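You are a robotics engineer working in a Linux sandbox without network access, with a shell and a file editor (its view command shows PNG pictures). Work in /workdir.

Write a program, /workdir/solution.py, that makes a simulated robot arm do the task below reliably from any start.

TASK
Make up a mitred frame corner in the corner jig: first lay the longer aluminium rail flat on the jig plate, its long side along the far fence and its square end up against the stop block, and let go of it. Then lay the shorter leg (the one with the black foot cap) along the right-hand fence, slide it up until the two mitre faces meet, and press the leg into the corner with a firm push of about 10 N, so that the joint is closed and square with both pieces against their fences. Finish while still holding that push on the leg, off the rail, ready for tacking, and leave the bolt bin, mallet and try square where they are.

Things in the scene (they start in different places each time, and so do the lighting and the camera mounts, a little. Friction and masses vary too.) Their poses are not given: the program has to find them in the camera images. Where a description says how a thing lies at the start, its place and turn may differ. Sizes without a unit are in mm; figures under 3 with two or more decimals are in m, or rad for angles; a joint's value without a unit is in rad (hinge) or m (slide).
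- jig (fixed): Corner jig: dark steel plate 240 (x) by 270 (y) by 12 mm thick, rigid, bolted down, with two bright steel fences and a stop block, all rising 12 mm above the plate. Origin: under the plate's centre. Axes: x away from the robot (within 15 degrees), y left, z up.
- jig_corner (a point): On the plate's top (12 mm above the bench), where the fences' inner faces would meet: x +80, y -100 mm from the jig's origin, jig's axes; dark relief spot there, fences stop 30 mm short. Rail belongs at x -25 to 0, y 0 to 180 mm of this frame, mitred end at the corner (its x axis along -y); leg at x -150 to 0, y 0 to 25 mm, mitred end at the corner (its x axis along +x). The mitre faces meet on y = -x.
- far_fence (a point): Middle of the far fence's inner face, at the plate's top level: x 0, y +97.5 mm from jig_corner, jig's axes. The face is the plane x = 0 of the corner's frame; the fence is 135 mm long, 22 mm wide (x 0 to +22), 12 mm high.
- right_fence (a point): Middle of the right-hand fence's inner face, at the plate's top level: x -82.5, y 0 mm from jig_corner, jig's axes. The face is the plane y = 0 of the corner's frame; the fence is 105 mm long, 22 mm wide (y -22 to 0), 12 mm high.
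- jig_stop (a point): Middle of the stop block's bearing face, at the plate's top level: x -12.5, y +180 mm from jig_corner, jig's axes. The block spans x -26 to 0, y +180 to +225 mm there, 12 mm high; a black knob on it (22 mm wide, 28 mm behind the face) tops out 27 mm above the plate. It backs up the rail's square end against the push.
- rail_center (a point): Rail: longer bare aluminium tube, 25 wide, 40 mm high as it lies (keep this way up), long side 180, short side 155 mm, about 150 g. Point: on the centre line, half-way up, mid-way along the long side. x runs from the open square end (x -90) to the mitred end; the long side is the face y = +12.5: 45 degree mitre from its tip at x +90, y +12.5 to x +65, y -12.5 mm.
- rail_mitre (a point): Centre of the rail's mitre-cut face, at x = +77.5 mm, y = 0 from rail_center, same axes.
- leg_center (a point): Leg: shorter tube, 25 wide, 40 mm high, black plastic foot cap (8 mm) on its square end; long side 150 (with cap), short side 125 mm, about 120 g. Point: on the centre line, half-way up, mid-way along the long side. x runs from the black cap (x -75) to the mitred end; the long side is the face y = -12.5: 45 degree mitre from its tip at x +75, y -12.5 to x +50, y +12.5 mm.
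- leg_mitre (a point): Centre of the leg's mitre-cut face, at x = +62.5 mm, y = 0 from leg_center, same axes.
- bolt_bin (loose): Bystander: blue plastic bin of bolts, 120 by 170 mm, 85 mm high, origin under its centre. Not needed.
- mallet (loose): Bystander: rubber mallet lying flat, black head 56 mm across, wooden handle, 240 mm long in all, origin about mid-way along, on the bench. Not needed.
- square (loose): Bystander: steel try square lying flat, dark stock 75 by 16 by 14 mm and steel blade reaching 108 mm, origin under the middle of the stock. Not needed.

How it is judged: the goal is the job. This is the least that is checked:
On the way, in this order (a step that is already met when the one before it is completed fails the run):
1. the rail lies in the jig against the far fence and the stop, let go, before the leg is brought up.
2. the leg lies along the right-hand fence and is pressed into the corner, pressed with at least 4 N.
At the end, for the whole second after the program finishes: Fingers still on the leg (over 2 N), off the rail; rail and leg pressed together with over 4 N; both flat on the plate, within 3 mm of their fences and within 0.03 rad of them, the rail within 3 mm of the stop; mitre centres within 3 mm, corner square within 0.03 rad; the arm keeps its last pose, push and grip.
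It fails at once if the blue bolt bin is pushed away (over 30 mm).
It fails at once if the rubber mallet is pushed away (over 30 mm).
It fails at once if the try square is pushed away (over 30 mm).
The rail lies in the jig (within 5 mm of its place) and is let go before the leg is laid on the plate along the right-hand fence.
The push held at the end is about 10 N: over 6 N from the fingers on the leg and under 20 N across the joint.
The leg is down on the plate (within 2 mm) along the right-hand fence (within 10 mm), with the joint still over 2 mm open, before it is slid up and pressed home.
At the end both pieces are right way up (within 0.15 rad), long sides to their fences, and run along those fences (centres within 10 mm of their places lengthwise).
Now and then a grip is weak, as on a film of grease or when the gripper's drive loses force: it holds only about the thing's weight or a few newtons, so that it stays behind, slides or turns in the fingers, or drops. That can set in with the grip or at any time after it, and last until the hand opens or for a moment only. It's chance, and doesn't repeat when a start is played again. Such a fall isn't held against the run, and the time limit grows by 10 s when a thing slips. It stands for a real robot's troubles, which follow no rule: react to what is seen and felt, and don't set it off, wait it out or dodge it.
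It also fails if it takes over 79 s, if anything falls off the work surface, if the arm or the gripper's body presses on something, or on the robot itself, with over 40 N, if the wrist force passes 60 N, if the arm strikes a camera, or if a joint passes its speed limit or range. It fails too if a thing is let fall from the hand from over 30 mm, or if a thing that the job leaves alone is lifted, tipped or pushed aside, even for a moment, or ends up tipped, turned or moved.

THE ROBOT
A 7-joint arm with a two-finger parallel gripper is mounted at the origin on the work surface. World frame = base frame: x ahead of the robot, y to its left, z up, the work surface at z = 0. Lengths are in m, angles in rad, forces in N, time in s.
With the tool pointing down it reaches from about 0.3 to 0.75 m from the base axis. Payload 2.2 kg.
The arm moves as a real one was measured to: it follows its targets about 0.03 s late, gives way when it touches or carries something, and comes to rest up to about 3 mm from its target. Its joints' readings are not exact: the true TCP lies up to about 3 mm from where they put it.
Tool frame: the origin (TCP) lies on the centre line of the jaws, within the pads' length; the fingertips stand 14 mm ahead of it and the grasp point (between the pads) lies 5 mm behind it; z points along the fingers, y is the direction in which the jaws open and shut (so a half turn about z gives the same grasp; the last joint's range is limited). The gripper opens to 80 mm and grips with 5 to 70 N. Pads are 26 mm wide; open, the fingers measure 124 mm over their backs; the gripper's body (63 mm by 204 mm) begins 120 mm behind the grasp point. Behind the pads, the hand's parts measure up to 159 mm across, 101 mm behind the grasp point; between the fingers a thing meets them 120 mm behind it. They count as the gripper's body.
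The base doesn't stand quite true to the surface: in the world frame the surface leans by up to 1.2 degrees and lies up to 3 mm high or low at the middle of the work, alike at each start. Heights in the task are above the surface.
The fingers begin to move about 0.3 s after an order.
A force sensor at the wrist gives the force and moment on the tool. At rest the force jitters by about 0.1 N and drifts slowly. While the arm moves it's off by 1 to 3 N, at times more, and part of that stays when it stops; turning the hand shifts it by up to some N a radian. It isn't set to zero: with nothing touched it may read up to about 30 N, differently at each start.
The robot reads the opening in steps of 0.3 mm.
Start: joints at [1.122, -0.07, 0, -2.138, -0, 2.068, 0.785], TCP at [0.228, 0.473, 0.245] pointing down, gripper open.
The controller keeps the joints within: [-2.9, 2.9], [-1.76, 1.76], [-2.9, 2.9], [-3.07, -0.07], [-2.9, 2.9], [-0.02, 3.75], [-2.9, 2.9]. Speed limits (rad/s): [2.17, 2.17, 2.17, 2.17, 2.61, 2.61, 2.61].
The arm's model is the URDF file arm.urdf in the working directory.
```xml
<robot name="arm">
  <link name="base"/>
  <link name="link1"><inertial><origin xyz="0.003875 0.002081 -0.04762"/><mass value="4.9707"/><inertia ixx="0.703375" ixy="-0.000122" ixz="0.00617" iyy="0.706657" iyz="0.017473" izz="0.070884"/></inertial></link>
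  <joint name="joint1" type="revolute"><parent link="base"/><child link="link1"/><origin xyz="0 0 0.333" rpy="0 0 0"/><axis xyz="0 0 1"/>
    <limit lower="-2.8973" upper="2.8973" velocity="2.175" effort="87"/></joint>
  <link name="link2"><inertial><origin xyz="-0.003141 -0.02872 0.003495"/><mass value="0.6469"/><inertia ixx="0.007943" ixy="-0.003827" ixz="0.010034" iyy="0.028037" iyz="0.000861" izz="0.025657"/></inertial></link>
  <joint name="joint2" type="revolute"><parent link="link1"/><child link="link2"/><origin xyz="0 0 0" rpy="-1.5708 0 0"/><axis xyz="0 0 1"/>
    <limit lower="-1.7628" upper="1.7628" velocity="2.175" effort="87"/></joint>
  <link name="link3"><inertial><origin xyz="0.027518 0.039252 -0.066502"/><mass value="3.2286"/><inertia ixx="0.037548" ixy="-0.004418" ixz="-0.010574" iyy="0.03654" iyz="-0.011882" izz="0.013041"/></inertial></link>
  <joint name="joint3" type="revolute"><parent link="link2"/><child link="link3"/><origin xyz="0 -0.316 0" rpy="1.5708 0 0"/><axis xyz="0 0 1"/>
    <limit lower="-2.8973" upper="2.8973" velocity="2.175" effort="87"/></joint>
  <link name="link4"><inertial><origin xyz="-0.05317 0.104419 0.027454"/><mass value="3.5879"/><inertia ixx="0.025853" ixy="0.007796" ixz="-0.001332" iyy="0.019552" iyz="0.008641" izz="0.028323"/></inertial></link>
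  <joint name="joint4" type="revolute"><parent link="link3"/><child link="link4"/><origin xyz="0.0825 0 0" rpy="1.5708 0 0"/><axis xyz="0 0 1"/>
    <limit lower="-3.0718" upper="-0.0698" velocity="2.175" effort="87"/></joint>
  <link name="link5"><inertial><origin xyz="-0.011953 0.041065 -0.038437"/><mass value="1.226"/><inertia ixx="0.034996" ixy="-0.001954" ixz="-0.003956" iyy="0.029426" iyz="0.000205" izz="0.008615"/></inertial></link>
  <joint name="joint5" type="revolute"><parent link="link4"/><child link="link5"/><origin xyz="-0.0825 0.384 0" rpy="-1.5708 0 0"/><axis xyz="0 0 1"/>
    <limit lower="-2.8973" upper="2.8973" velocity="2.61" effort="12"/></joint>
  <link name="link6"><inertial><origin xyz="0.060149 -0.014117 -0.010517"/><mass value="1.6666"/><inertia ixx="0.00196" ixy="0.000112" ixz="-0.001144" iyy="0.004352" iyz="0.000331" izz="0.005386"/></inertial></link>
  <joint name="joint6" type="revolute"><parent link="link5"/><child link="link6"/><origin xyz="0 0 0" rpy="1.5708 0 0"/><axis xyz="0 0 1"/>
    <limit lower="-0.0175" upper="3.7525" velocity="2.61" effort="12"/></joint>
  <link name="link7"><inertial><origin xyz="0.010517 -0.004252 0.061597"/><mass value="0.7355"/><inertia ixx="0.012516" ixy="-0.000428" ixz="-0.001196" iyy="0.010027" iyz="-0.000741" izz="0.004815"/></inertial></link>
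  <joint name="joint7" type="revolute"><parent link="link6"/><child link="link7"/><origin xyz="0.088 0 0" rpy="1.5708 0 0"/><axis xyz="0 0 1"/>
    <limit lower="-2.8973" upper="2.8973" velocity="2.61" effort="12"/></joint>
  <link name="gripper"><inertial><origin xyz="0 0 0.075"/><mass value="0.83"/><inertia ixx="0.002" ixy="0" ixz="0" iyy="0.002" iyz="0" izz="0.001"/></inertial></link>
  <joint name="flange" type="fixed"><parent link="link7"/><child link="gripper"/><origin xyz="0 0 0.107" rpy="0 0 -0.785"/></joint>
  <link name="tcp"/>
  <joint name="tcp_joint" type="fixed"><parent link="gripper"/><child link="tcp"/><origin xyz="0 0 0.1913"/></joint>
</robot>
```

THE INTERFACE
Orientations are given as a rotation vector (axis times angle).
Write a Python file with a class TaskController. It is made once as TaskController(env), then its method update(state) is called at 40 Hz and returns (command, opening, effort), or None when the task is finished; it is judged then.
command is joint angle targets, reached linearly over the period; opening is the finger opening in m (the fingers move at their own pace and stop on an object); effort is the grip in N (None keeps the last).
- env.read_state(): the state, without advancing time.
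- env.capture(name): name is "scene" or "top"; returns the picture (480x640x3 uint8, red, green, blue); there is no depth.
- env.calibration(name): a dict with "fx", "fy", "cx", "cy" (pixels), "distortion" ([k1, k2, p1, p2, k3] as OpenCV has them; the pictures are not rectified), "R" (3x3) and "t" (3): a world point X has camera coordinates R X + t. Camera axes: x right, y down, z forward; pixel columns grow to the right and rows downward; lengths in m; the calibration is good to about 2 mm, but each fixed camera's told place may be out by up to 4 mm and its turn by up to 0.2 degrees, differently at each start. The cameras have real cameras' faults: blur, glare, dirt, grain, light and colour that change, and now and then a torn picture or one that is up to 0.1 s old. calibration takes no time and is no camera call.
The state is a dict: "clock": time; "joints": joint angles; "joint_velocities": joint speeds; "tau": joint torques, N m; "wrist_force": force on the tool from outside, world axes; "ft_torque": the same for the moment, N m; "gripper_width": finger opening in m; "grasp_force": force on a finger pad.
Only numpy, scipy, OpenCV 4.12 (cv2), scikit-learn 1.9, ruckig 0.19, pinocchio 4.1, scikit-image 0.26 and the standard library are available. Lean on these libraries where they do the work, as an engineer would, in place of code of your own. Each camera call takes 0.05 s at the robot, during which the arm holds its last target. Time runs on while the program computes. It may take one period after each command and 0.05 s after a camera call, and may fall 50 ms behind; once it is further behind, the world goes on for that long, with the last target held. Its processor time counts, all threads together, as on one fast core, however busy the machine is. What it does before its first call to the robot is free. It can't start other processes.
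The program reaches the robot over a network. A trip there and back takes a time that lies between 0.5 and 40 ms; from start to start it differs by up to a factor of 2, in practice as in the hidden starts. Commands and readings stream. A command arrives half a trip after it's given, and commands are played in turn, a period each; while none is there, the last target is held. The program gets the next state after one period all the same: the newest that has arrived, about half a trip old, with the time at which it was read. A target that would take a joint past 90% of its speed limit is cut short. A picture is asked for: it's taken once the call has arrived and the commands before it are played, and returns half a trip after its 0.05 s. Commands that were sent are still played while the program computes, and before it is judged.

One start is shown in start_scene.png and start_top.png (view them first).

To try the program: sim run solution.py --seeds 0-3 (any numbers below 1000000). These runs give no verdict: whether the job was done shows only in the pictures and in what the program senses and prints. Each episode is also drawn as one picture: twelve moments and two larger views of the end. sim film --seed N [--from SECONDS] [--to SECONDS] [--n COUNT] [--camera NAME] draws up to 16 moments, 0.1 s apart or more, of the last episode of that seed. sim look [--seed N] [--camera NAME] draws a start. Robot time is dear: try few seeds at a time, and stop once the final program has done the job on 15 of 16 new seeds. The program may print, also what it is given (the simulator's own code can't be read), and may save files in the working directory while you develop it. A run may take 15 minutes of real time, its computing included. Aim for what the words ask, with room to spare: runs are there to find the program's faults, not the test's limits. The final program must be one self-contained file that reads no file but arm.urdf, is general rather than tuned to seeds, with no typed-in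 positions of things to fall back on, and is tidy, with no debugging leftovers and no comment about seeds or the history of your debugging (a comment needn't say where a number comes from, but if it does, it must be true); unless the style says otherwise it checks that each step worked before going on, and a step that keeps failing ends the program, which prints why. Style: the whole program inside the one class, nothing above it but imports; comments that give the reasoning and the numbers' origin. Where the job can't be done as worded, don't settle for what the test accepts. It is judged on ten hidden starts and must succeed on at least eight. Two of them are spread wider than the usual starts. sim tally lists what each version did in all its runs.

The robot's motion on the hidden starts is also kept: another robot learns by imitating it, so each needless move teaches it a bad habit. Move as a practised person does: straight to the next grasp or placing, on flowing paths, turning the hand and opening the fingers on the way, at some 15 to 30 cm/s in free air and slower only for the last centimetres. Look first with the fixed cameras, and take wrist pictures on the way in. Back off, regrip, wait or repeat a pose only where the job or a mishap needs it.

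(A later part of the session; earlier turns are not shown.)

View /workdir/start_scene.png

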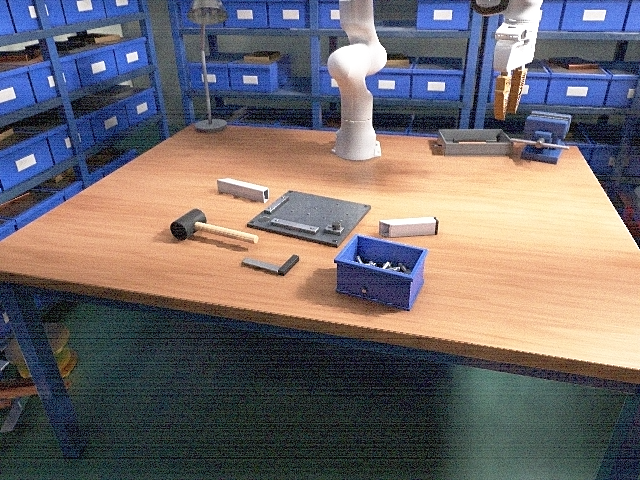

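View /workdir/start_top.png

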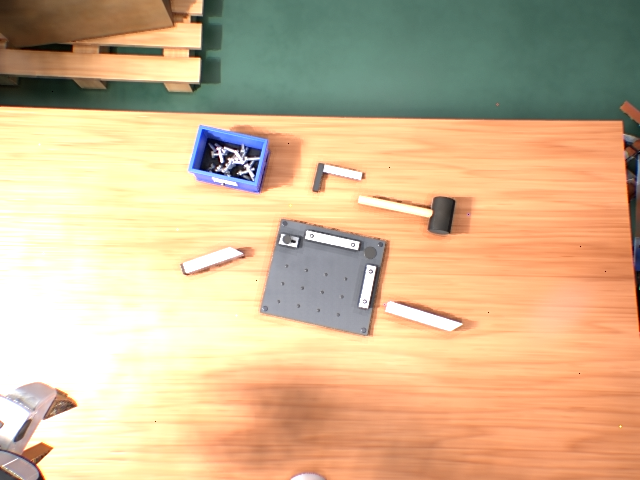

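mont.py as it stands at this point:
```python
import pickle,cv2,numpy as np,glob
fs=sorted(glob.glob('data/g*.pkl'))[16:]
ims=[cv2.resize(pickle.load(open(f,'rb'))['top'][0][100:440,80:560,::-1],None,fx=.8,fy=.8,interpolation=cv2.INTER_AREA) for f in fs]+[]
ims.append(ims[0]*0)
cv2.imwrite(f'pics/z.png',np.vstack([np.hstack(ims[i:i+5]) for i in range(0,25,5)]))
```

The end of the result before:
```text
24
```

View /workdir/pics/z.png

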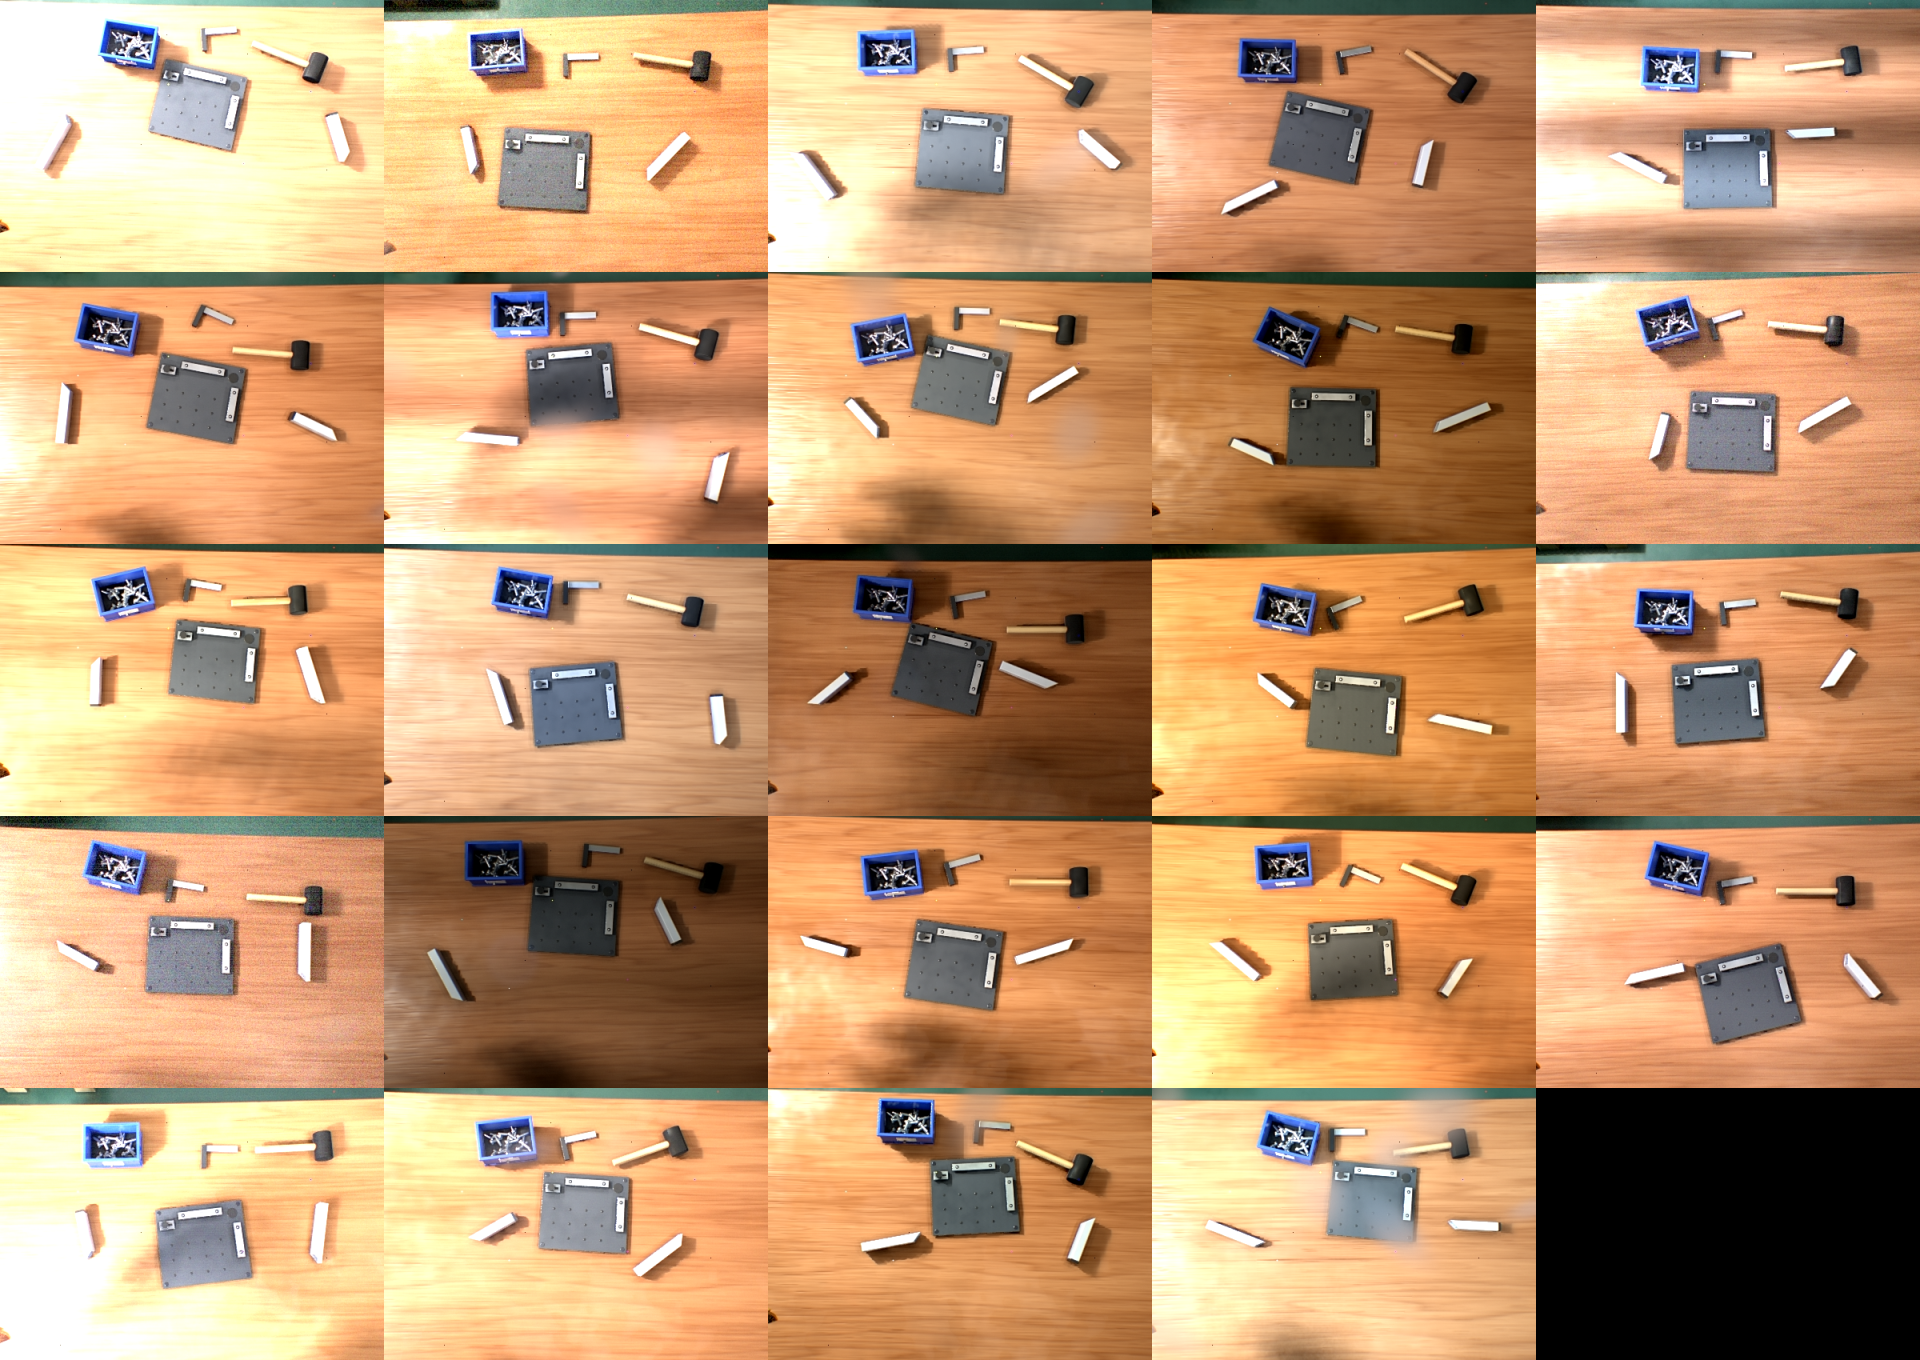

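```bash
cd /workdir; cat > vis.py <<'E'
import itertools
from types import SimpleNamespace

import cv2
import numpy as np
from scipy.spatial.transform import Rotation


class Vis:
    RAIL=[(-90,-12.5),(65,-12.5),(90,12.5),(-90,12.5)]
    LEG=[(-75,-12.5),(75,-12.5),(50,12.5),(-75,12.5)]
    def __init__(self, env):
        self.env=env
        self.world_from_bench=np.eye(4)
        self.shift={'top':np.zeros(2),'scene':np.zeros(2)}
        box=lambda x0,x1,y0,y1:[(x0,y0),(x1,y0),(x1,y1),(x0,y1)]
        self.plate=self._prism(box(-200,40,-35,235),0,12)
        self.blocks=[self._prism(box(*b),12,24) for b in((0,22,30,165),(-135,-30,-22,0),(-26,0,180,225))]
        self.tube={'rail':self._prism(self.RAIL,0,40),'leg':self._prism(self.LEG,0,40)}
        self.cap=self._prism(box(-75,-67,-12.5,12.5),0,40)

    @staticmethod
    def _prism(outline, z0, z1):
        n=len(outline)
        corners=np.array([(*p,z) for z in(z0,z1) for p in outline])/1000
        faces=[list(range(n))[::-1],list(range(n,2*n))]+[[i,(i+1)%n,n+(i+1)%n,n+i] for i in range(n)]
        sides={}
        for k,f in enumerate(faces):
            for a,b in zip(f,f[1:]+f[:1]):
                sides[a,b]=k
        edges=np.array([(a,b,k,sides[b,a]) for (a,b),k in sides.items() if a<b])
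        return SimpleNamespace(corners=corners,faces=np.array(faces),edges=edges)

    @staticmethod
    def _place(points, poses):
        """poses (..., 4): x, y, z, yaw."""
        poses=np.asarray(poses)[...,None,:]
        c,s=np.cos(poses[...,3]),np.sin(poses[...,3])
        x,y,z=np.asarray(points).T
        return np.stack([c*x-s*y,s*x+c*y,z+0*c],-1)+poses[...,:3]

    def _project(self, view, points):
        h=points@view.P[:,:3].T+view.P[:,3]
        return h[...,:2]/h[...,2:]+self.shift[view.name]

    def _view(self, name, frames):
        cal=self.env.calibration(name)
        K=np.array([[cal['fx'],0,cal['cx']],[0,cal['fy'],cal['cy']],[0,0,1]])
        a,b,c=frames
        img=np.maximum(np.minimum(a,b),np.minimum(np.maximum(a,b),c))
        img=cv2.undistort(img,K,np.asarray(cal['distortion'])).astype(np.float32)
        P=K@np.c_[cal['R'],cal['t']]@self.world_from_bench
        r,g,b=cv2.split(cv2.GaussianBlur(img,(0,0),0.7))
        light=(r+g+b)/3
        warmth=(r-b)/(r+10)
        small=cv2.resize(np.clip(warmth*255,0,255).astype(np.uint8),None,fx=.25,fy=.25,interpolation=cv2.INTER_AREA)
        wood=cv2.resize(cv2.medianBlur(small,15),img.shape[1::-1]).astype(np.float32)/255
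        metal=np.clip((0.55*wood-warmth)/(0.55*wood+0.03),-1,1)
        level=cv2.blur(light,(61,61))+20
        slopes=cv2.merge([cv2.Sobel(ch,-1,*d,scale=1/8)/level for ch in((2*r+g)/3,(2*b+g)/3) for d in((1,0),(0,1))])
        blue=cv2.morphologyEx(((b-r)/(b+10)>0.33).astype(np.uint8),cv2.MORPH_OPEN,np.ones((3,3)))
        return SimpleNamespace(name=name,P=P,img=img,red=r,light=light,metal=metal,slopes=slopes,blue=blue,wood=wood)

    CELL=0.004
    GRID=np.stack(np.meshgrid(np.arange(0.12,0.9,CELL),np.arange(-0.62,0.62,CELL),indexing='ij'),-1)

    def _sample(self, image, px):
        return cv2.remap(image,px.astype(np.float32),None,cv2.INTER_LINEAR)

    def _plan_view(self, view, image, z):
        return self._sample(image,self._project(view,np.insert(self.GRID,2,z,axis=-1)))

    def _paint(self, image, view, points, value, grow=0):
        hull=cv2.convexHull(np.round(self._project(view,points)).astype(np.int32))
        cv2.fillConvexPoly(image,hull,value)
        if grow: cv2.polylines(image,[hull],True,value,2*grow)

    def _match(self, view, solid, poses, region=True):
        px=self._project(view,self._place(solid.corners,poses)).astype(np.float32)
        f=px[len(px)//2][solid.faces]
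        g=np.roll(f,-1,1)
        area=(f[...,1]*g[...,0]-f[...,0]*g[...,1]).sum(1)/2
        width=area/np.linalg.norm(g-f,axis=2).max(1)
        i,j,left,right=solid.edges.T
        shown=np.clip(np.maximum(width[left],width[right])/2.5,0,1)
        rim=(area[left]>0)*1.0-(area[right]>0)
        a,d=px[:,i],px[:,j]-px[:,i]
        length=np.linalg.norm(d,axis=2)
        pieces=np.ceil(length[len(px)//2]/12).astype(int)*(np.maximum(area[left],area[right])>0)
        e=np.repeat(np.arange(len(i)),pieces)
        k=np.concatenate([np.arange(n) for n in pieces])
        t=((k[:,None]+(np.arange(4)+.5)/4)/pieces[e,None]).astype(np.float32)
        at=(a[:,e,None]+d[:,e,None]*t[...,None]).reshape(len(px),-1,2)
        step=d[:,e]/pieces[e,None].astype(np.float32)
        s=self._sample(view.slopes,at).reshape(len(px),-1,4,4)
        s=(s[:,:,0]+s[:,:,1]+s[:,:,2]+s[:,:,3])/4
        size=length[:,e]/pieces[e].astype(np.float32)+1e-6
        across=np.hypot(s[...,0]*step[...,1]-s[...,1]*step[...,0],s[...,2]*step[...,1]-s[...,3]*step[...,0])/size
        score=(size*(np.sqrt(across)-0.12))@shown[e]*self.EW
        if region:
            run=self._sample(view.running,at).reshape(len(px),-1,4).mean(2)
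            score-=(run*step[...,1])@rim[e]
        return score
    EW=5

    def _climb(self, score, pose, steps, rounds):
        """steps: along, across, up, turn"""
        pose=np.array(pose,float); steps=np.array(steps,float)
        for reach in rounds:
            moves=np.array(list(itertools.product(*[np.arange(-reach,reach+1)*s if s else [0] for s in steps])))
            poses=np.c_[self._place(moves[:,:3],pose),pose[3]+moves[:,3]]
            scores=score(poses)
            pose=poses[scores.argmax()]
            steps*=0.6
        return pose,scores.max()

    def _find_jig(self, views):
        best=(-1,)
        plans=[self._plan_view(v,np.log(v.red+20),0.012) for v in views]
        half=48
        for yaw in np.radians(np.arange(-24,25,4)):
            total=0
            for v,plan in zip(views,plans):
                shape=np.ones((2*half+1,)*2,np.float32)
                for solid,value in [(self.plate,0)]+[(b,1) for b in self.blocks if v.name=='top']:
                    xy=self._place(solid.corners[:4]-self.plate.corners.mean(0),(0,0,0,yaw))[:,1::-1]
                    cv2.fillConvexPoly(shape,np.round(xy/self.CELL+half).astype(np.int32),value)
                total=total+cv2.matchTemplate(plan,shape,cv2.TM_CCOEFF_NORMED)*(1 if v.name=='top' else .5)
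            i,j=np.unravel_index(total.argmax(),total.shape)
            best=max(best,(total[i,j],i,j,yaw))
        q,i,j,yaw=best
        centre=(*self.GRID[i+half,j+half],0,yaw)
        pose=np.r_[self._place([-self.plate.corners[:4].mean(0)],centre)[0],yaw]
        def fit(vs):
            return lambda poses: sum(self._match(v,s,poses,False) for v in vs for s in [self.plate]+self.blocks)
        top,st=self._climb(fit(views[:1]),pose,(.003,.003,0,.015),(3,2,1,1,1,1,1))
        sc,ss=self._climb(fit(views[1:]),top,(.004,.003,0,0),(5,2,1,1,1,1))
        self.dbg=dict(q=q,top=top,sc=sc,st=st,ss=ss)
        mid=self.blocks[0].corners.mean(0)*[0,1,1]-[.04,0,0]
        seen=[self._project(v,self._place([mid],p)[0]) for v,p in zip(views,(top,sc))]
        self.dbg['seen']=seen
        from scipy.optimize import least_squares
        miss=lambda xy:np.concatenate([s-self._project(v,self._place([mid],(*xy,0,top[3]))[0]) for v,s in zip(views,seen)])
        r=least_squares(miss,top[:2])
        for v,s in zip(views,r.fun.reshape(2,2)): self.shift[v.name]=s
        pose,s=self._climb(fit(views),(*r.x,0,top[3]),(.0006,.0006,0,.004),(1,1,1))
        self.jig=pose
        return pose

    def _evidence(self, view):
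        ev=view.metal.copy()
        on_plate=np.zeros(ev.shape,np.uint8); fence=on_plate.copy()
        self._paint(on_plate,view,self._place(self.plate.corners,self.jig),1,2)
        for b in self.blocks: self._paint(fence,view,self._place(b.corners,self.jig),1,1)
        dark=np.median(view.light[on_plate>0])
        bright=np.percentile(view.light[fence>0],75)
        lift=np.clip((view.light-dark)/max(bright-dark,15)*2-1,-1,1)
        ev=np.where(on_plate>0,np.minimum(ev.clip(0,1)*4-0,lift) ,ev)
        ev[fence>0]=0
        n,lab,stats,_=cv2.connectedComponentsWithStats(view.blue)
        hid=cv2.dilate(cv2.morphologyEx(view.blue,cv2.MORPH_CLOSE,np.ones((31,31))),np.ones((5,5)))
        ev[hid>0]=-.3
        view.evidence=ev.astype(np.float32)
        view.running=np.cumsum(view.evidence,1)-view.evidence/2

    def _tube_score(self, views, name, poses):
        s=sum(self._match(v,self.tube[name],poses) for v in views)
        return s

    def _cap(self, views, name, pose):
        x0=self.tube[name].corners[0,0]
        out=[]
        for v in views:
            pts=np.array([[(x0+d,y,.04) for y in(-.006,0,.006)] for d in(.004,.016,.024)])
            l=self._sample(v.light,self._project(v,self._place(pts.reshape(-1,3),pose)).reshape(3,3,2)).mean(1)
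            out.append(1-l[0]/l[1:].mean())
        return out

    def _find_tubes(self, views):
        for v in views: self._evidence(v)
        top,scene=[self._plan_view(v,v.evidence,0.025) for v in views]
        k=np.arange(-24,25)*self.CELL
        X,Y=np.meshgrid(k,k,indexing='ij')
        yaws=np.radians(np.arange(0,180,10))
        resp=[]
        for yaw in yaws:
            u,w=abs(X*np.cos(yaw)+Y*np.sin(yaw)),abs(Y*np.cos(yaw)-X*np.sin(yaw))
            bar=np.clip((.08-u)/.02,0,1)*np.clip((.015-w)/.008,0,1)
            resp.append(cv2.filter2D(top+scene,-1,(bar/bar.sum()).astype(np.float32)))
        resp=np.array(resp); best=resp.max(0)
        rad=np.linalg.norm(self.GRID,axis=-1)
        best[(rad<.24)|(rad>.8)]=-9
        found=[]
        for n in range(5):
            i,j=np.unravel_index(best.argmax(),best.shape)
            b=best[i,j]
            if b<-0.3: break
            seed=(*self.GRID[i,j],0,yaws[resp[:,i,j].argmax()])
            best[np.linalg.norm(self.GRID-self.GRID[i,j],axis=-1)<.07]=-9
            seed,_=self._climb(lambda p:self._tube_score(views,'rail',p),seed,(.008,.004,0,.06),(2,))
            for name in self.tube:
                for flip in(0,np.pi):
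                    pose,s=self._climb(lambda p:self._tube_score(views,name,p),seed+[0,0,0,flip],(.006,.002,0,.03),(2,1,1,1,1))
                    found.append((n,name,pose,s,self._cap(views,name,pose),b))
        return found
E
cat > tv.py <<'E'
import pickle,cv2,numpy as np,glob,time,sys
from vis import Vis
cv2.setNumThreads(1)
np.set_printoptions(precision=3,suppress=True,linewidth=200)
class Env:
    def __init__(s,d): s.d=d
    def calibration(s,n): return s.d['cal_'+n]
tiles=[];J=[]
for f in sorted(glob.glob('data/g*.pkl')):
    d=pickle.load(open(f,'rb')); V=Vis(Env(d)); t0=time.time()
    views=[V._view(n,d[n][:3]) for n in('top','scene')]; t1=time.time()
    jig=V._find_jig(views); t2=time.time()
    found=V._find_tubes(views); t3=time.time()
    print(f[-6:-4],'t %.2f %.2f %.2f'%(t1-t0,t2-t1,t3-t2),jig,'q%.2f'%V.dbg['q'],(V.dbg['sc']-V.dbg['top'])[:2]*1000,'%.0f %.0f'%(V.dbg['st'],V.dbg['ss']))
    for n in sorted(set(x[0] for x in found)):
        xs=[x for x in found if x[0]==n]; b=max(xs,key=lambda x:x[3])
        if b[3]>150: print('     ',n,'%.2f'%b[5],b[1],b[2],np.array([x[3] for x in xs]).round(),np.array([x[4] for x in xs]).round(1).tolist() if 0 else np.array([np.mean(x[4]) for x in xs]).round(2))
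E
python3 tv.py
```

```text
00 t 0.06 0.26 0.29 [ 0.604 -0.187  0.    -0.243] q1.29 [-7.426 -1.243] 1157 1122
      0 1.51 leg [0.526 0.317 0.    0.043] [ 996.  976. 1236. 1132.] [0.   0.28 0.07 0.15]
      1 1.15 rail [ 0.452 -0.386  0.     1.45 ] [1513. 1380. 1228. 1232.] [0.05 0.1  0.01 0.01]
      2 0.71 rail [0.776 0.226 0.    1.538] [1597. 1589. 1447. 1444.] [-0.17 -1.08 -0.25 -0.03]
      3 0.65 leg [ 0.697 -0.398  0.     3.118] [347. 382. 522. 610.] [-0.01 -0.34 -0.03  0.09]
      4 0.44 leg [0.484 0.314 0.    3.216] [631. 764. 631. 788.] [-0.    0.   -0.02  0.  ]
01 t 0.06 0.10 0.27 [0.701 0.003 0.    0.226] q0.93 [15.486 -6.1  ] 1593 639
      0 1.73 rail [ 0.483 -0.446  0.     0.587] [1796. 1713. 1540. 1505.] [ 0.04  0.09  0.   -0.  ]
      1 1.62 leg [ 0.346  0.334  0.    -0.076] [1255. 1282. 1460. 1396.] [0.42 0.27 0.38 0.21]
      2 1.04 rail [ 0.503 -0.433  0.     0.586] [1359. 1197. 1281. 1169.] [ 0.01 -0.16  0.    0.33]
      3 0.85 leg [ 0.705 -0.39   0.     3.35 ] [488. 500. 649. 669.] [-0.   -1.44 -0.04 -1.3 ]
      4 0.77 rail [ 0.442 -0.473  0.     3.729] [1019. 1194. 1012. 1131.] [-0.02 -0.    0.01 -0.  ]
02 t 0.05 0.10 0.29 [ 0.659 -0.075  0.     0.039] q1.00 [8.374 5.448] 1224 1027
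      0 1.71 rail [ 0.4   -0.307  0.     2.364] [1911. 1773. 1606. 1550.] [0.02 0.04 0.   0.  ]
      1 1.36 leg [0.372 0.352 0.    5.149] [ 972.  941. 1094. 1230.] [-0.2   0.08  0.13  0.1 ]
      2 0.80 leg [ 0.706 -0.361  0.    -0.045] [192. 288. 576. 483.] [-0.03 -0.38 -0.63 -0.2 ]
      3 0.58 rail [ 0.377 -0.286  0.     2.379] [1232. 1081. 1180. 1066.] [ 0.   -0.03  0.    0.13]
      4 0.54 leg [ 0.427 -0.335  0.     5.492] [1140. 1286. 1057. 1310.] [-0.04 -0.   -0.08 -0.  ]
03 t 0.05 0.10 0.29 [ 0.608 -0.049  0.    -0.208] q1.04 [5.79  6.546] 1421 870
      0 1.60 leg [0.525 0.324 0.    5.994] [1256. 1214. 1352. 1421.] [0.24 0.15 0.2  0.31]
      1 1.55 rail [ 0.551 -0.264  0.     1.94 ] [1899. 1740. 1589. 1564.] [ 0.01  0.15  0.   -0.01]
      2 0.49 rail [ 0.564 -0.298  0.     5.069] [1212. 1320. 1181. 1320.] [-0.07 -0.01  0.25 -0.  ]
      3 0.46 rail [0.488 0.334 0.    2.872] [944. 757. 890. 728.] [ 0.   -0.01 -0.    0.04]
      4 0.36 rail [ 0.538 -0.231  0.     1.938] [1188. 1060. 1140. 1010.] [ 0.01 -0.03  0.01  0.04]
04 t 0.03 0.08 0.19 [ 0.555 -0.117  0.    -0.11 ] q1.09 [ 1.879 -5.966] 1224 950
      0 1.62 rail [0.482 0.202 0.    5.648] [1547. 1729. 1463. 1523.] [0.02 0.03 0.   0.  ]
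      1 1.47 leg [ 0.416 -0.379  0.     4.806] [1145. 1119. 1283. 1395.] [0.08 0.6  0.19 0.25]
      2 0.79 rail [ 0.759 -0.268  0.     1.711] [521. 402. 392. 263.] [0.16 0.   0.06 0.  ]
      3 0.58 rail [0.442 0.228 0.    2.573] [1071.  860. 1050.  940.] [-0.   -0.   -0.   -0.03]
      4 0.37 rail [0.501 0.188 0.    5.665] [1011. 1251.  991. 1099.] [-0.04  0.    0.23  0.  ]
05 t 0.03 0.08 0.27 [ 0.658 -0.048  0.    -0.213] q1.17 [-3.978 -4.591] 1381 1162
      0 1.59 rail [ 0.544 -0.217  0.     0.395] [1522. 1411. 1260. 1234.] [ 0.01  0.17  0.02 -0.  ]
      1 1.25 leg [0.428 0.428 0.    0.086] [696. 632. 887. 841.] [0.04 0.05 0.21 0.1 ]
      2 0.77 leg [ 0.569 -0.205  0.     0.416] [991. 871. 997. 887.] [ 0.   -0.09  0.    0.14]
      3 0.72 rail [ 0.497 -0.236  0.     3.534] [ 842. 1000.  850.  958.] [-0.01  0.   -0.14  0.  ]
      4 0.38 leg [0.392 0.423 0.    3.261] [368. 522. 408. 564.] [-0.01  0.   -0.02 -0.  ]
06 t 0.02 0.06 0.20 [ 0.6   -0.114  0.    -0.064] q1.21 [12.799  1.791] 1583 1069
      0 1.35 leg [ 0.441 -0.26   0.     5.824] [1235. 1170. 1317. 1451.] [ 0.48 -0.02  0.44  0.52]
      1 0.75 rail [0.751 0.24  0.    4.926] [1568. 1621. 1477. 1450.] [ 0.32 -0.56  0.28 -0.84]
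      2 0.65 rail [0.475 0.322 0.    2.292] [1106.  951.  912.  862.] [0.08 0.02 0.06 0.  ]
      3 0.56 leg [ 0.741 -0.325  0.     3.298] [232. 201. 408. 424.] [-0.08 -0.63 -0.38 -1.04]
      4 0.36 rail [0.737 0.262 0.    4.278] [1088. 1124. 1043. 1107.] [ 0.21 -0.86 -0.14 -3.17]
07 t 0.03 0.07 0.21 [ 0.69  -0.027  0.    -0.136] q0.96 [-1.841  5.1  ] 1314 1164
      0 1.47 leg [0.402 0.447 0.    0.048] [ 875.  850. 1117. 1005.] [0.16 0.06 0.1  0.2 ]
      1 1.00 rail [ 0.377 -0.255  0.     4.398] [1390. 1519. 1197. 1247.] [0.16 0.01 0.   0.  ]
      2 0.70 rail [0.691 0.338 0.    1.83 ] [1532. 1511. 1407. 1342.] [-0.04 -1.56 -0.28  0.44]
      3 0.66 leg [ 0.714 -0.316  0.     3.011] [259. 176. 352. 376.] [-0.04 -0.35 -0.15 -0.71]
      4 0.56 leg [0.362 0.445 0.    3.183] [599. 667. 590. 712.] [ 0.01  0.   -0.    0.  ]
08 t 0.04 0.11 0.30 [ 0.59  -0.031  0.     0.142] q0.95 [14.527  3.707] 1723 996
      0 1.18 rail [0.418 0.283 0.    3.654] [1395. 1526. 1239. 1298.] [ 0.11  0.01 -0.    0.  ]
      1 1.18 leg [ 0.408 -0.335  0.     1.089] [1164. 1136. 1388. 1274.] [0.58 0.21 0.12 0.11]
      2 0.52 rail [0.398 0.271 0.    3.657] [ 945. 1100.  929. 1037.] [ 0.02  0.01  0.18 -0.  ]
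      3 0.25 leg [0.46  0.306 0.    0.522] [884. 740. 916. 751.] [ 0.02  0.02  0.02 -0.09]
      4 0.25 leg [ 0.384 -0.369  0.     4.059] [535. 620. 518. 629.] [0.06 0.1  0.   0.07]
09 t 0.04 0.07 0.28 [ 0.578 -0.088  0.     0.137] q1.01 [3.467 2.622] 875 992
      0 1.39 leg [ 0.454 -0.264  0.     3.383] [ 771.  767.  946. 1005.] [0.15 0.32 0.13 0.13]
      1 1.05 rail [0.49  0.421 0.    4.834] [960. 997. 832. 850.] [ 0.09  0.01  0.   -0.  ]
      2 0.66 rail [0.728 0.204 0.    1.75 ] [695. 659. 633. 636.] [-0.3  -0.93 -0.35  0.11]
      3 0.42 rail [0.487 0.448 0.    1.681] [709. 592. 669. 623.] [ 0.   -0.   -0.    0.11]
      4 0.40 leg [0.784 0.135 0.    0.117] [278. 238. 383. 291.] [ 0.05 -0.08  0.19 -0.12]
10 t 0.04 0.09 0.30 [ 0.654  0.044  0.    -0.164] q0.81 [13.251  1.298] 1259 575
      0 1.61 rail [ 0.546 -0.233  0.     4.185] [1433. 1551. 1255. 1270.] [0.17 0.01 0.   0.  ]
      1 1.41 leg [0.369 0.378 0.    3.477] [ 881.  884. 1028. 1169.] [0.16 0.34 0.11 0.21]
      2 0.70 rail [ 0.533 -0.257  0.     4.211] [ 989. 1132.  898. 1050.] [-0.04  0.    0.11  0.  ]
      3 0.55 leg [ 0.57  -0.192  0.     1.044] [898. 730. 954. 736.] [0.   0.04 0.   0.01]
11 t 0.04 0.12 0.25 [ 0.61  -0.189  0.    -0.236] q0.93 [ 9.329 -1.014] 297 1215
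      0 1.21 leg [ 0.606 -0.343  0.     4.114] [586. 576. 744. 840.] [0.13 0.25 0.08 0.16]
      1 0.78 rail [0.418 0.309 0.    3.248] [347. 353. 325. 317.] [ 0.05 -0.    0.   -0.  ]
      2 0.57 leg [ 0.68  -0.412  0.     3.35 ] [116. 177. 222. 250.] [-0.01  0.24 -0.01  0.26]
      3 0.56 leg [0.452 0.313 0.    0.116] [260. 144. 308. 260.] [0.   0.03 0.   0.13]
      4 0.46 leg [ 0.624 -0.318  0.     0.917] [568. 510. 574. 430.] [ 0.02 -0.05  0.    0.02]
12 t 0.04 0.09 0.29 [ 0.692 -0.153  0.    -0.177] q1.18 [11.141  8.325] 1261 1252
      0 1.20 rail [ 0.409 -0.206  0.     1.024] [1329. 1218. 1060. 1080.] [0.02 0.08 0.02 0.03]
      1 0.49 leg [0.494 0.297 0.    4.667] [389. 362. 603. 739.] [-0.04  0.17  0.39  0.4 ]
      2 0.49 leg [ 0.391 -0.236  0.     4.185] [780. 933. 769. 954.] [-0.09 -0.    0.18 -0.  ]
      3 0.47 leg [ 0.684 -0.418  0.     3.032] [120. 162. 320. 362.] [ 0.01 -0.77 -0.35 -0.34]
      4 0.44 rail [0.79  0.249 0.    4.376] [1270. 1315. 1179. 1140.] [ 0.25 -1.35  0.21  0.28]
13 t 0.03 0.07 0.19 [ 0.685 -0.004  0.    -0.122] q0.97 [-0.309  0.038] 1317 1030
      0 1.75 rail [ 0.444 -0.289  0.     5.381] [1910. 2018. 1636. 1647.] [0.24 0.06 0.01 0.01]
      1 1.48 leg [0.375 0.285 0.    4.913] [1231. 1174. 1355. 1472.] [0.19 0.21 0.22 0.38]
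      2 0.87 leg [ 0.722 -0.36   0.     3.233] [343. 279. 523. 540.] [-0.01 -0.22 -0.62 -0.15]
      3 0.60 rail [ 0.421 -0.261  0.     2.246] [1405. 1252. 1348. 1186.] [-0.   -0.02  0.    0.14]
      4 0.52 rail [ 0.465 -0.316  0.     5.387] [1175. 1328. 1146. 1285.] [-0.02  0.   -0.03  0.  ]
14 t 0.03 0.06 0.21 [ 0.568 -0.021  0.     0.182] q1.08 [11.354 -0.328] 1394 972
      0 1.68 rail [0.58  0.397 0.    3.175] [1685. 1827. 1506. 1486.] [0.07 0.01 0.01 0.  ]
      1 1.49 leg [ 0.533 -0.226  0.     5.132] [1290. 1240. 1423. 1529.] [0.22 0.53 0.23 0.59]
      2 0.78 leg [0.622 0.398 0.    0.063] [1110.  909. 1182.  951.] [ 0.   -0.18  0.   -0.07]
      3 0.75 rail [0.541 0.394 0.    3.189] [1051. 1164. 1066. 1156.] [-0.02 -0.   -0.01 -0.  ]
      4 0.07 rail [ 0.518 -0.191  0.     1.985] [1022.  856.  922.  796.] [-0.   -0.02  0.   -0.07]
15 t 0.04 0.08 0.20 [ 0.544 -0.146  0.    -0.225] q1.19 [12.725  4.097] 1268 861
      0 1.60 leg [ 0.439 -0.307  0.     6.036] [1258. 1181. 1364. 1473.] [0.09 0.24 0.15 0.33]
      1 1.39 rail [0.418 0.279 0.    4.086] [1484. 1621. 1325. 1347.] [ 0.19  0.07 -0.   -0.  ]
      2 0.51 rail [0.403 0.26  0.    4.059] [1032. 1168.  950. 1068.] [-0.06 -0.    0.2  -0.  ]
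      3 0.36 leg [0.444 0.317 0.    0.949] [975. 823. 987. 776.] [-0.   -0.02  0.   -0.03]
      4 0.36 rail [ 0.4   -0.298  0.     2.922] [705. 941. 719. 839.] [-0.03  0.   -0.08  0.  ]
16 t 0.03 0.10 0.29 [ 0.68  -0.125  0.    -0.209] q0.70 [14.479  6.624] 1012 1017
      0 1.44 leg [ 0.524 -0.441  0.     3.4  ] [ 952.  943. 1140. 1229.] [0.2  0.33 0.18 0.22]
      1 1.16 rail [0.49  0.428 0.    5.814] [678. 755. 659. 661.] [0.04 0.02 0.   0.  ]
      2 0.75 rail [0.518 0.42  0.    5.876] [325. 475. 340. 401.] [0.06 0.   0.08 0.  ]
      3 0.63 rail [0.448 0.446 0.    2.748] [402. 262. 398. 313.] [-0.   -0.01  0.    0.03]
      4 0.38 rail [ 0.489 -0.451  0.     3.402] [603. 706. 495. 607.] [ 0.   -0.   -0.05  0.  ]
17 t 0.04 0.10 0.29 [ 0.525 -0.001  0.    -0.076] q1.21 [20.445  7.588] 1289 766
      0 1.66 rail [ 0.481 -0.267  0.     2.337] [1865. 1713. 1558. 1540.] [ 0.01  0.01  0.01 -0.  ]
      1 1.43 leg [0.511 0.332 0.    3.38 ] [ 869.  889. 1000. 1113.] [0.13 0.39 0.08 0.25]
      2 0.65 rail [ 0.463 -0.248  0.     2.347] [1305. 1127. 1219. 1114.] [ 0.01  0.01 -0.    0.18]
      3 0.41 rail [ 0.511 -0.298  0.     5.468] [1019. 1174.  998. 1170.] [-0.01 -0.   -0.03 -0.  ]
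      4 0.26 rail [0.768 0.25  0.    1.627] [318. 288. 287. 269.] [-0.12 -0.56  0.04  0.13]
18 t 0.04 0.10 0.29 [ 0.562 -0.105  0.    -0.064] q0.98 [17.845 -3.785] 1097 975
      0 1.40 leg [ 0.501 -0.405  0.     0.831] [ 963.  981. 1147. 1077.] [0.33 0.1  0.1  0.03]
      1 0.71 leg [ 0.685 -0.31   0.     0.866] [312. 269. 320. 297.] [-0.15  0.06  0.01  0.11]
      3 0.41 leg [ 0.518 -0.385  0.     0.847] [688. 501. 692. 538.] [ 0.    0.03  0.   -0.03]
      4 0.39 rail [ 0.471 -0.437  0.     3.971] [525. 727. 524. 679.] [ 0.   -0.   -0.06  0.  ]
19 t 0.04 0.10 0.28 [ 0.605 -0.059  0.    -0.22 ] q1.05 [-3.107 -1.535] 1440 1103
      0 1.61 leg [ 0.47  -0.259  0.     6.004] [1385. 1290. 1458. 1567.] [ 0.11 -0.27  0.21  0.44]
      1 1.42 rail [0.367 0.266 0.    2.009] [1728. 1576. 1449. 1458.] [ 0.06  0.09 -0.    0.  ]
      2 0.46 leg [ 0.693 -0.391  0.    -0.135] [ 29. -24. 235. 204.] [ 0.   -0.08 -0.05 -0.51]
      3 0.45 rail [0.786 0.217 0.    1.567] [1296. 1294. 1273. 1183.] [ 0.19 -2.89  0.27 -0.23]
      4 0.40 rail [ 0.432 -0.251  0.     2.926] [ 722. 1051.  784.  944.] [-0.03  0.    0.04  0.  ]
20 t 0.04 0.10 0.29 [ 0.512 -0.123  0.     0.011] q1.04 [9.466 3.809] 1284 1003
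      0 1.12 leg [ 0.537 -0.28   0.     1.637] [1098. 1082. 1349. 1286.] [0.57 0.25 0.3  0.15]
      1 0.85 rail [0.436 0.247 0.    1.111] [1364. 1232. 1092. 1102.] [0.02 0.21 0.01 0.01]
      2 0.18 leg [0.417 0.215 0.    4.059] [445. 494. 454. 571.] [-0.05  0.05  0.03  0.1 ]
      4 -0.07 leg [ 0.521 -0.017  0.     1.6  ] [ 60. -20. 152. 131.] [-0.02  0.19 -0.02  0.17]
21 t 0.04 0.10 0.29 [ 0.644 -0.151  0.    -0.21 ] q1.26 [ 0.318 -2.269] 1457 679
      0 1.32 rail [ 0.546  0.363  0.    -0.075] [1303. 1224. 1015. 1067.] [ 0.    0.11 -0.   -0.  ]
      1 1.26 leg [ 0.489 -0.394  0.     4.244] [ 976. 1040. 1134. 1232.] [0.11 0.17 0.19 0.2 ]
      2 0.77 rail [0.752 0.228 0.    4.347] [1332. 1380. 1125. 1109.] [ 0.14 -0.6   0.13  0.37]
      3 0.71 leg [ 0.697 -0.369  0.     0.133] [233. 285. 449. 439.] [-0.02 -0.09 -0.05 -0.89]
      4 0.71 leg [0.777 0.168 0.    2.961] [732. 714. 782. 798.] [-0.06 -0.1  -0.22 -0.19]
22 t 0.04 0.10 0.28 [ 0.702 -0.075  0.     0.076] q1.05 [4.981 6.852] 1448 906
      0 1.53 leg [ 0.335 -0.4    0.     5.967] [1377. 1296. 1441. 1643.] [0.1  0.35 0.25 0.44]
      1 0.92 rail [0.447 0.271 0.    1.474] [1378. 1267. 1179. 1127.] [ 0.    0.26 -0.01 -0.03]
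      2 0.50 leg [ 0.721 -0.398  0.     0.025] [141. 107. 375. 353.] [-0.07 -0.48 -0.23 -1.21]
      3 0.39 rail [ 0.293 -0.395  0.     3.101] [444. 693. 604. 640.] [0.03 0.05 0.01 0.04]
      4 0.23 rail [0.448 0.289 0.    1.481] [1039.  937.  984.  911.] [-0.01 -0.13 -0.03  0.08]
23 t 0.04 0.10 0.27 [ 0.673 -0.124  0.    -0.198] q0.90 [7.781 4.554] 1368 1272
      0 1.45 rail [ 0.599 -0.29   0.     2.126] [1799. 1664. 1503. 1497.] [0.01 0.03 0.02 0.  ]
      1 0.86 leg [0.483 0.284 0.    3.904] [ 749.  717.  950. 1073.] [-0.01  0.37  0.11  0.26]
      2 0.33 rail [ 0.621 -0.324  0.     5.262] [1150. 1216. 1057. 1162.] [-0.02 -0.    0.14  0.  ]
      3 0.27 rail [ 0.58  -0.262  0.     2.154] [1089.  970. 1076.  938.] [-0.   -0.03  0.    0.11]
      4 0.11 rail [ 0.719 -0.35   0.     0.051] [352. 259. 177. 111.] [-0.05 -0.11 -0.04 -0.05]
24 t 0.04 0.10 0.29 [ 0.563 -0.054  0.     0.005] q1.04 [11.67  -6.339] 1627 947
      0 1.25 rail [ 0.519 -0.342  0.     1.972] [1676. 1537. 1393. 1383.] [ 0.02  0.14  0.   -0.01]
      1 0.70 rail [0.786 0.172 0.    4.194] [1410. 1467. 1371. 1232.] [ 0.25 -0.68  0.09 -0.7 ]
      2 0.41 leg [0.403 0.28  0.    4.327] [ 640.  620.  886. 1001.] [0.29 0.05 0.27 0.54]
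      3 0.30 rail [ 0.505 -0.311  0.     1.982] [1074.  950. 1073.  926.] [0.01 0.   0.01 0.08]
      4 0.21 leg [ 0.534 -0.377  0.     5.117] [1006. 1103.  982. 1114.] [-0.2  -0.01  0.21  0.  ]
25 t 0.04 0.10 0.28 [ 0.519 -0.123  0.    -0.066] q1.25 [11.284  2.273] 1300 804
      0 1.69 rail [ 0.487 -0.299  0.     2.052] [1960. 1824. 1611. 1578.] [ 0.    0.07 -0.01  0.  ]
      1 1.52 leg [0.431 0.203 0.    2.877] [1191. 1078. 1378. 1214.] [ 0.53 -0.11  0.38  0.36]
      2 0.57 rail [ 0.505 -0.332  0.     5.19 ] [1266. 1369. 1191. 1323.] [-0.02 -0.    0.16  0.  ]
      3 0.44 rail [ 0.471 -0.268  0.     2.061] [1243. 1100. 1194. 1071.] [ 0.01 -0.02  0.    0.1 ]
      4 0.40 leg [ 0.745 -0.36   0.     3.166] [300. 336. 516. 525.] [-0.   -0.04 -0.43 -0.19]
26 t 0.03 0.09 0.27 [ 0.653 -0.174  0.    -0.087] q1.07 [11.975  9.359] 1387 850
      0 1.58 rail [ 0.537 -0.364  0.     3.426] [1414. 1487. 1219. 1231.] [0.03 0.   0.   0.  ]
      1 0.97 leg [0.506 0.3   0.    0.015] [659. 615. 798. 722.] [0.22 0.05 0.21 0.13]
      2 0.82 rail [ 0.506 -0.373  0.     3.446] [827. 986. 870. 964.] [ 0.02 -0.    0.11 -0.  ]
      3 0.67 rail [ 0.579 -0.351  0.     0.288] [952. 722. 947. 781.] [0.   0.01 0.   0.  ]
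      4 0.57 rail [0.774 0.234 0.    1.991] [1185. 1153. 1072. 1044.] [ 0.29 -0.44  0.06 -0.38]
27 t 0.03 0.09 0.27 [ 0.548 -0.092  0.     0.105] q1.17 [15.376  3.942] 1338 1112
      0 1.69 leg [ 0.418 -0.44   0.     3.216] [1309. 1337. 1460. 1538.] [0.33 0.42 0.26 0.37]
      1 1.47 rail [0.48  0.233 0.    0.357] [1460. 1431. 1213. 1216.] [0.   0.08 0.   0.  ]
      2 0.89 rail [0.445 0.22  0.    3.499] [1034. 1167.  959. 1119.] [-0.04 -0.    0.07 -0.  ]
      3 0.50 leg [ 0.74  -0.372  0.     0.03 ] [461. 507. 722. 712.] [ 0.   -0.34 -0.02 -0.23]
      4 0.48 rail [ 0.379 -0.444  0.     3.271] [728. 912. 857. 859.] [ 0.03 -0.   -0.09 -0.  ]
28 t 0.03 0.10 0.28 [ 0.644 -0.051  0.    -0.23 ] q0.88 [12.138  3.069] 1525 1071
      0 1.40 leg [0.514 0.409 0.    2.294] [1156. 1068. 1383. 1228.] [0.2  0.02 0.32 0.22]
      1 1.12 rail [ 0.566 -0.201  0.     4.329] [1545. 1714. 1332. 1424.] [ 0.28 -0.01  0.01 -0.02]
      2 0.52 leg [ 0.698 -0.357  0.     0.203] [ 56.   0. 228. 222.] [ 0.01 -0.04 -0.04 -0.75]
      3 0.44 rail [ 0.558 -0.223  0.     4.345] [1092. 1244. 1029. 1146.] [-0.06  0.    0.3  -0.  ]
      4 0.19 rail [0.492 0.434 0.    2.285] [864. 626. 812. 642.] [ 0.   -0.02  0.    0.01]
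29 t 0.03 0.06 0.20 [ 0.515 -0.127  0.    -0.118] q1.15 [14.989  1.031] 1525 666
      0 0.86 rail [0.71  0.183 0.    4.501] [1438. 1471. 1357. 1370.] [ 0.09 -0.11 -0.07 -0.17]
      1 0.82 rail [ 0.407 -0.326  0.     1.343] [1348. 1225. 1118. 1117.] [ 0.05  0.1   0.01 -0.  ]
      2 0.77 leg [0.514 0.222 0.    0.896] [615. 657. 967. 862.] [0.49 0.21 0.22 0.08]
      3 0.74 leg [ 0.771  0.242  0.    -0.215] [590. 611. 705. 695.] [ 0.02 -5.25 -0.05 -2.27]
      4 0.73 leg [0.744 0.136 0.    5.889] [813. 850. 894. 914.] [-0.05 -0.17 -0.33 -0.22]
30 t 0.03 0.06 0.24 [ 0.574 -0.07   0.     0.049] q1.07 [15.766  9.213] 1580 832
      0 1.67 rail [0.492 0.314 0.    0.03 ] [1682. 1566. 1427. 1415.] [ 0.01  0.06  0.   -0.  ]
      1 1.64 leg [ 0.566 -0.34   0.     2.471] [1440. 1398. 1688. 1526.] [ 0.09 -0.22  0.1   0.3 ]
      2 0.82 rail [0.448 0.313 0.    3.169] [1065. 1204. 1026. 1179.] [-0.03 -0.    0.    0.  ]
      3 0.79 rail [0.52  0.315 0.    0.027] [1149.  991. 1095.  974.] [ 0.   -0.04  0.    0.13]
      4 0.29 rail [ 0.544 -0.323  0.     2.478] [1177.  961. 1066.  909.] [ 0.   -0.01  0.   -0.07]
31 t 0.03 0.06 0.18 [ 0.626 -0.122  0.    -0.016] q1.15 [-4.368 -3.421] 1214 1173
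      0 1.74 rail [ 0.56  -0.376  0.     3.09 ] [1759. 1944. 1592. 1634.] [0.07 0.   0.   0.05]
      1 1.16 rail [ 0.652 -0.389  0.     2.879] [1253. 1211.  984. 1111.] [-0.01 -0.   -0.12 -0.  ]
      2 0.88 leg [0.536 0.329 0.    1.085] [ 684.  654. 1023.  987.] [0.37 0.06 0.04 0.09]
      3 0.72 leg [ 0.529 -0.376  0.     3.271] [773. 908. 859. 931.] [-0.05  0.    0.1  -0.  ]
      4 0.03 leg [ 0.716 -0.366  0.     1.306] [101.  54. 209.  80.] [-0.47  0.06 -0.85  0.05]
32 t 0.02 0.06 0.21 [ 0.705 -0.111  0.    -0.093] q0.95 [ 2.767 -5.061] 1526 1352
      0 1.72 leg [ 0.61  -0.286  0.     0.386] [1327. 1358. 1593. 1465.] [0.58 0.42 0.17 0.3 ]
      1 1.28 rail [0.455 0.384 0.    3.643] [1406. 1544. 1296. 1341.] [0.15 0.09 0.01 0.01]
      2 0.58 rail [0.43  0.371 0.    3.648] [ 918. 1064.  905. 1021.] [ 0.04 -0.01  0.12 -0.02]
      3 0.56 rail [ 0.574 -0.301  0.     3.53 ] [ 995. 1163.  918. 1055.] [-0.05  0.01 -0.1   0.01]
      4 0.46 rail [ 0.642 -0.272  0.     0.4  ] [989. 840. 919. 783.] [-0.01 -0.18 -0.01 -0.04]
33 t 0.03 0.06 0.21 [ 0.549 -0.091  0.    -0.126] q1.11 [5.053 1.007] 1458 1037
      0 1.54 rail [ 0.524 -0.254  0.     5.036] [1670. 1808. 1482. 1488.] [0.21 0.01 0.   0.  ]
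      1 0.73 leg [ 0.728 -0.365  0.     0.148] [234. 215. 449. 424.] [-0.03 -0.22 -0.02 -0.36]
      2 0.70 rail [0.774 0.211 0.    4.547] [1424. 1434. 1397. 1376.] [-1.89 -0.77 -0.03 -1.25]
      3 0.58 leg [0.526 0.41  0.    1.316] [625. 595. 941. 913.] [0.54 0.13 0.44 0.15]
      4 0.37 rail [ 0.512 -0.218  0.     1.89 ] [1208. 1114. 1165. 1032.] [-0.   -0.01 -0.    0.12]
34 t 0.02 0.08 0.19 [ 0.608 -0.134  0.     0.079] q1.27 [3.914 1.238] 1463 1097
      0 1.08 rail [0.509 0.321 0.    0.903] [1458. 1324. 1172. 1196.] [ 0.01  0.19 -0.    0.05]
      1 0.92 leg [ 0.475 -0.359  0.     5.677] [ 906.  843. 1056. 1156.] [-0.04 -0.21  0.31  0.39]
      2 0.47 leg [0.492 0.298 0.    4.045] [ 927. 1077.  912. 1078.] [-0.13 -0.    0.3   0.  ]
      3 0.04 leg [0.536 0.354 0.    0.899] [732. 570. 775. 555.] [ 0.   -0.    0.   -0.14]
      4 -0.07 rail [ 0.606 -0.011  0.     1.665] [457. 428. 455. 389.] [-0.04  0.19 -0.05  0.01]
35 t 0.02 0.06 0.18 [ 0.525 -0.139  0.     0.225] q1.26 [ 6.594 -2.705] 1423 885
      0 1.59 rail [0.484 0.22  0.    1.776] [1776. 1657. 1459. 1474.] [0.01 0.09 0.   0.  ]
      1 1.55 leg [ 0.471 -0.391  0.     0.636] [1204. 1185. 1423. 1308.] [0.4  0.18 0.09 0.16]
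      2 0.73 leg [ 0.728 -0.369  0.     0.22 ] [285. 225. 483. 454.] [-0.04 -0.18 -0.81 -1.54]
      3 0.57 rail [ 0.439 -0.415  0.     3.773] [ 824. 1056.  804.  938.] [-0.    0.   -0.24 -0.  ]
      4 0.51 rail [0.49  0.183 0.    4.899] [1109. 1263. 1014. 1180.] [-0.06 -0.    0.15 -0.  ]
36 t 0.02 0.06 0.18 [ 0.58  -0.111  0.     0.102] q1.28 [2.349 3.516] 1191 968
      0 1.28 rail [ 0.516 -0.37   0.     2.948] [1589. 1403. 1344. 1280.] [0.06 0.11 0.1  0.  ]
      1 0.86 leg [0.524 0.337 0.    3.369] [345. 369. 396. 481.] [0.02 0.01 0.06 0.37]
      2 0.45 leg [0.746 0.253 0.    4.735] [365. 331. 379. 387.] [-0.76 -1.25  0.09 -0.06]
      3 0.38 leg [ 0.553 -0.377  0.    -0.18 ] [ 965.  815. 1063.  836.] [ 0.   -0.1   0.    0.07]
      4 0.37 leg [ 0.48  -0.365  0.     3.097] [559. 723. 596. 742.] [-0.07  0.    0.1   0.01]
37 t 0.02 0.06 0.18 [ 0.646 -0.158  0.    -0.048] q1.09 [11.646 11.449] 1196 1169
      0 1.70 rail [ 0.442 -0.285  0.     5.364] [1724. 1834. 1453. 1487.] [0.26 0.01 0.   0.  ]
      1 1.48 leg [0.512 0.225 0.    2.105] [1059. 1013. 1301. 1171.] [0.5  0.07 0.13 0.08]
      2 0.72 rail [ 0.457 -0.304  0.     5.375] [1193. 1330. 1150. 1274.] [-0.06 -0.    0.14  0.  ]
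      3 0.67 rail [0.75  0.186 0.    1.835] [745. 741. 648. 634.] [-0.26 -1.24  0.24  0.15]
      4 0.39 rail [ 0.414 -0.248  0.     2.213] [1059.  909. 1047.  884.] [ 0.   -0.03 -0.   -0.03]
38 t 0.02 0.07 0.25 [ 0.7   -0.132  0.     0.067] q1.10 [-1.38 -5.44] 1593 867
      0 1.67 rail [0.463 0.213 0.    4.91 ] [1855. 1991. 1594. 1624.] [0.24 0.01 0.   0.  ]
      1 1.58 leg [ 0.484 -0.364  0.     5.904] [1387. 1324. 1518. 1637.] [0.19 0.18 0.17 0.34]
      2 0.63 rail [0.47  0.181 0.    4.922] [1223. 1325. 1126. 1279.] [-0.08  0.   -0.13 -0.  ]
      3 0.56 leg [ 0.668 -0.366  0.     3.061] [206. 165. 321. 344.] [ 0.08 -0.88 -0.31  0.06]
      4 0.48 rail [0.456 0.25  0.    1.77 ] [1328. 1177. 1291. 1149.] [ 0.   -0.02 -0.    0.08]
39 t 0.03 0.09 0.26 [ 0.682 -0.214  0.    -0.096] q1.03 [13.802  8.359] 1123 1223
      0 1.01 leg [ 0.528 -0.415  0.     1.535] [1022. 1000. 1275. 1174.] [0.6  0.22 0.21 0.08]
      1 0.85 rail [0.505 0.317 0.    4.338] [1208. 1372. 1094. 1124.] [0.08 0.   0.02 0.  ]
      2 0.07 leg [ 0.802  0.087  0.    -0.06 ] [274. 235. 438. 361.] [-0.16 -0.04  0.16 -0.04]
      3 0.01 leg [0.518 0.35  0.    1.199] [848. 679. 901. 749.] [ 0.   -0.01  0.    0.09]
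      4 -0.09 leg [0.491 0.282 0.    4.344] [573. 722. 568. 760.] [-0.14 -0.   -0.21  0.  ]
```

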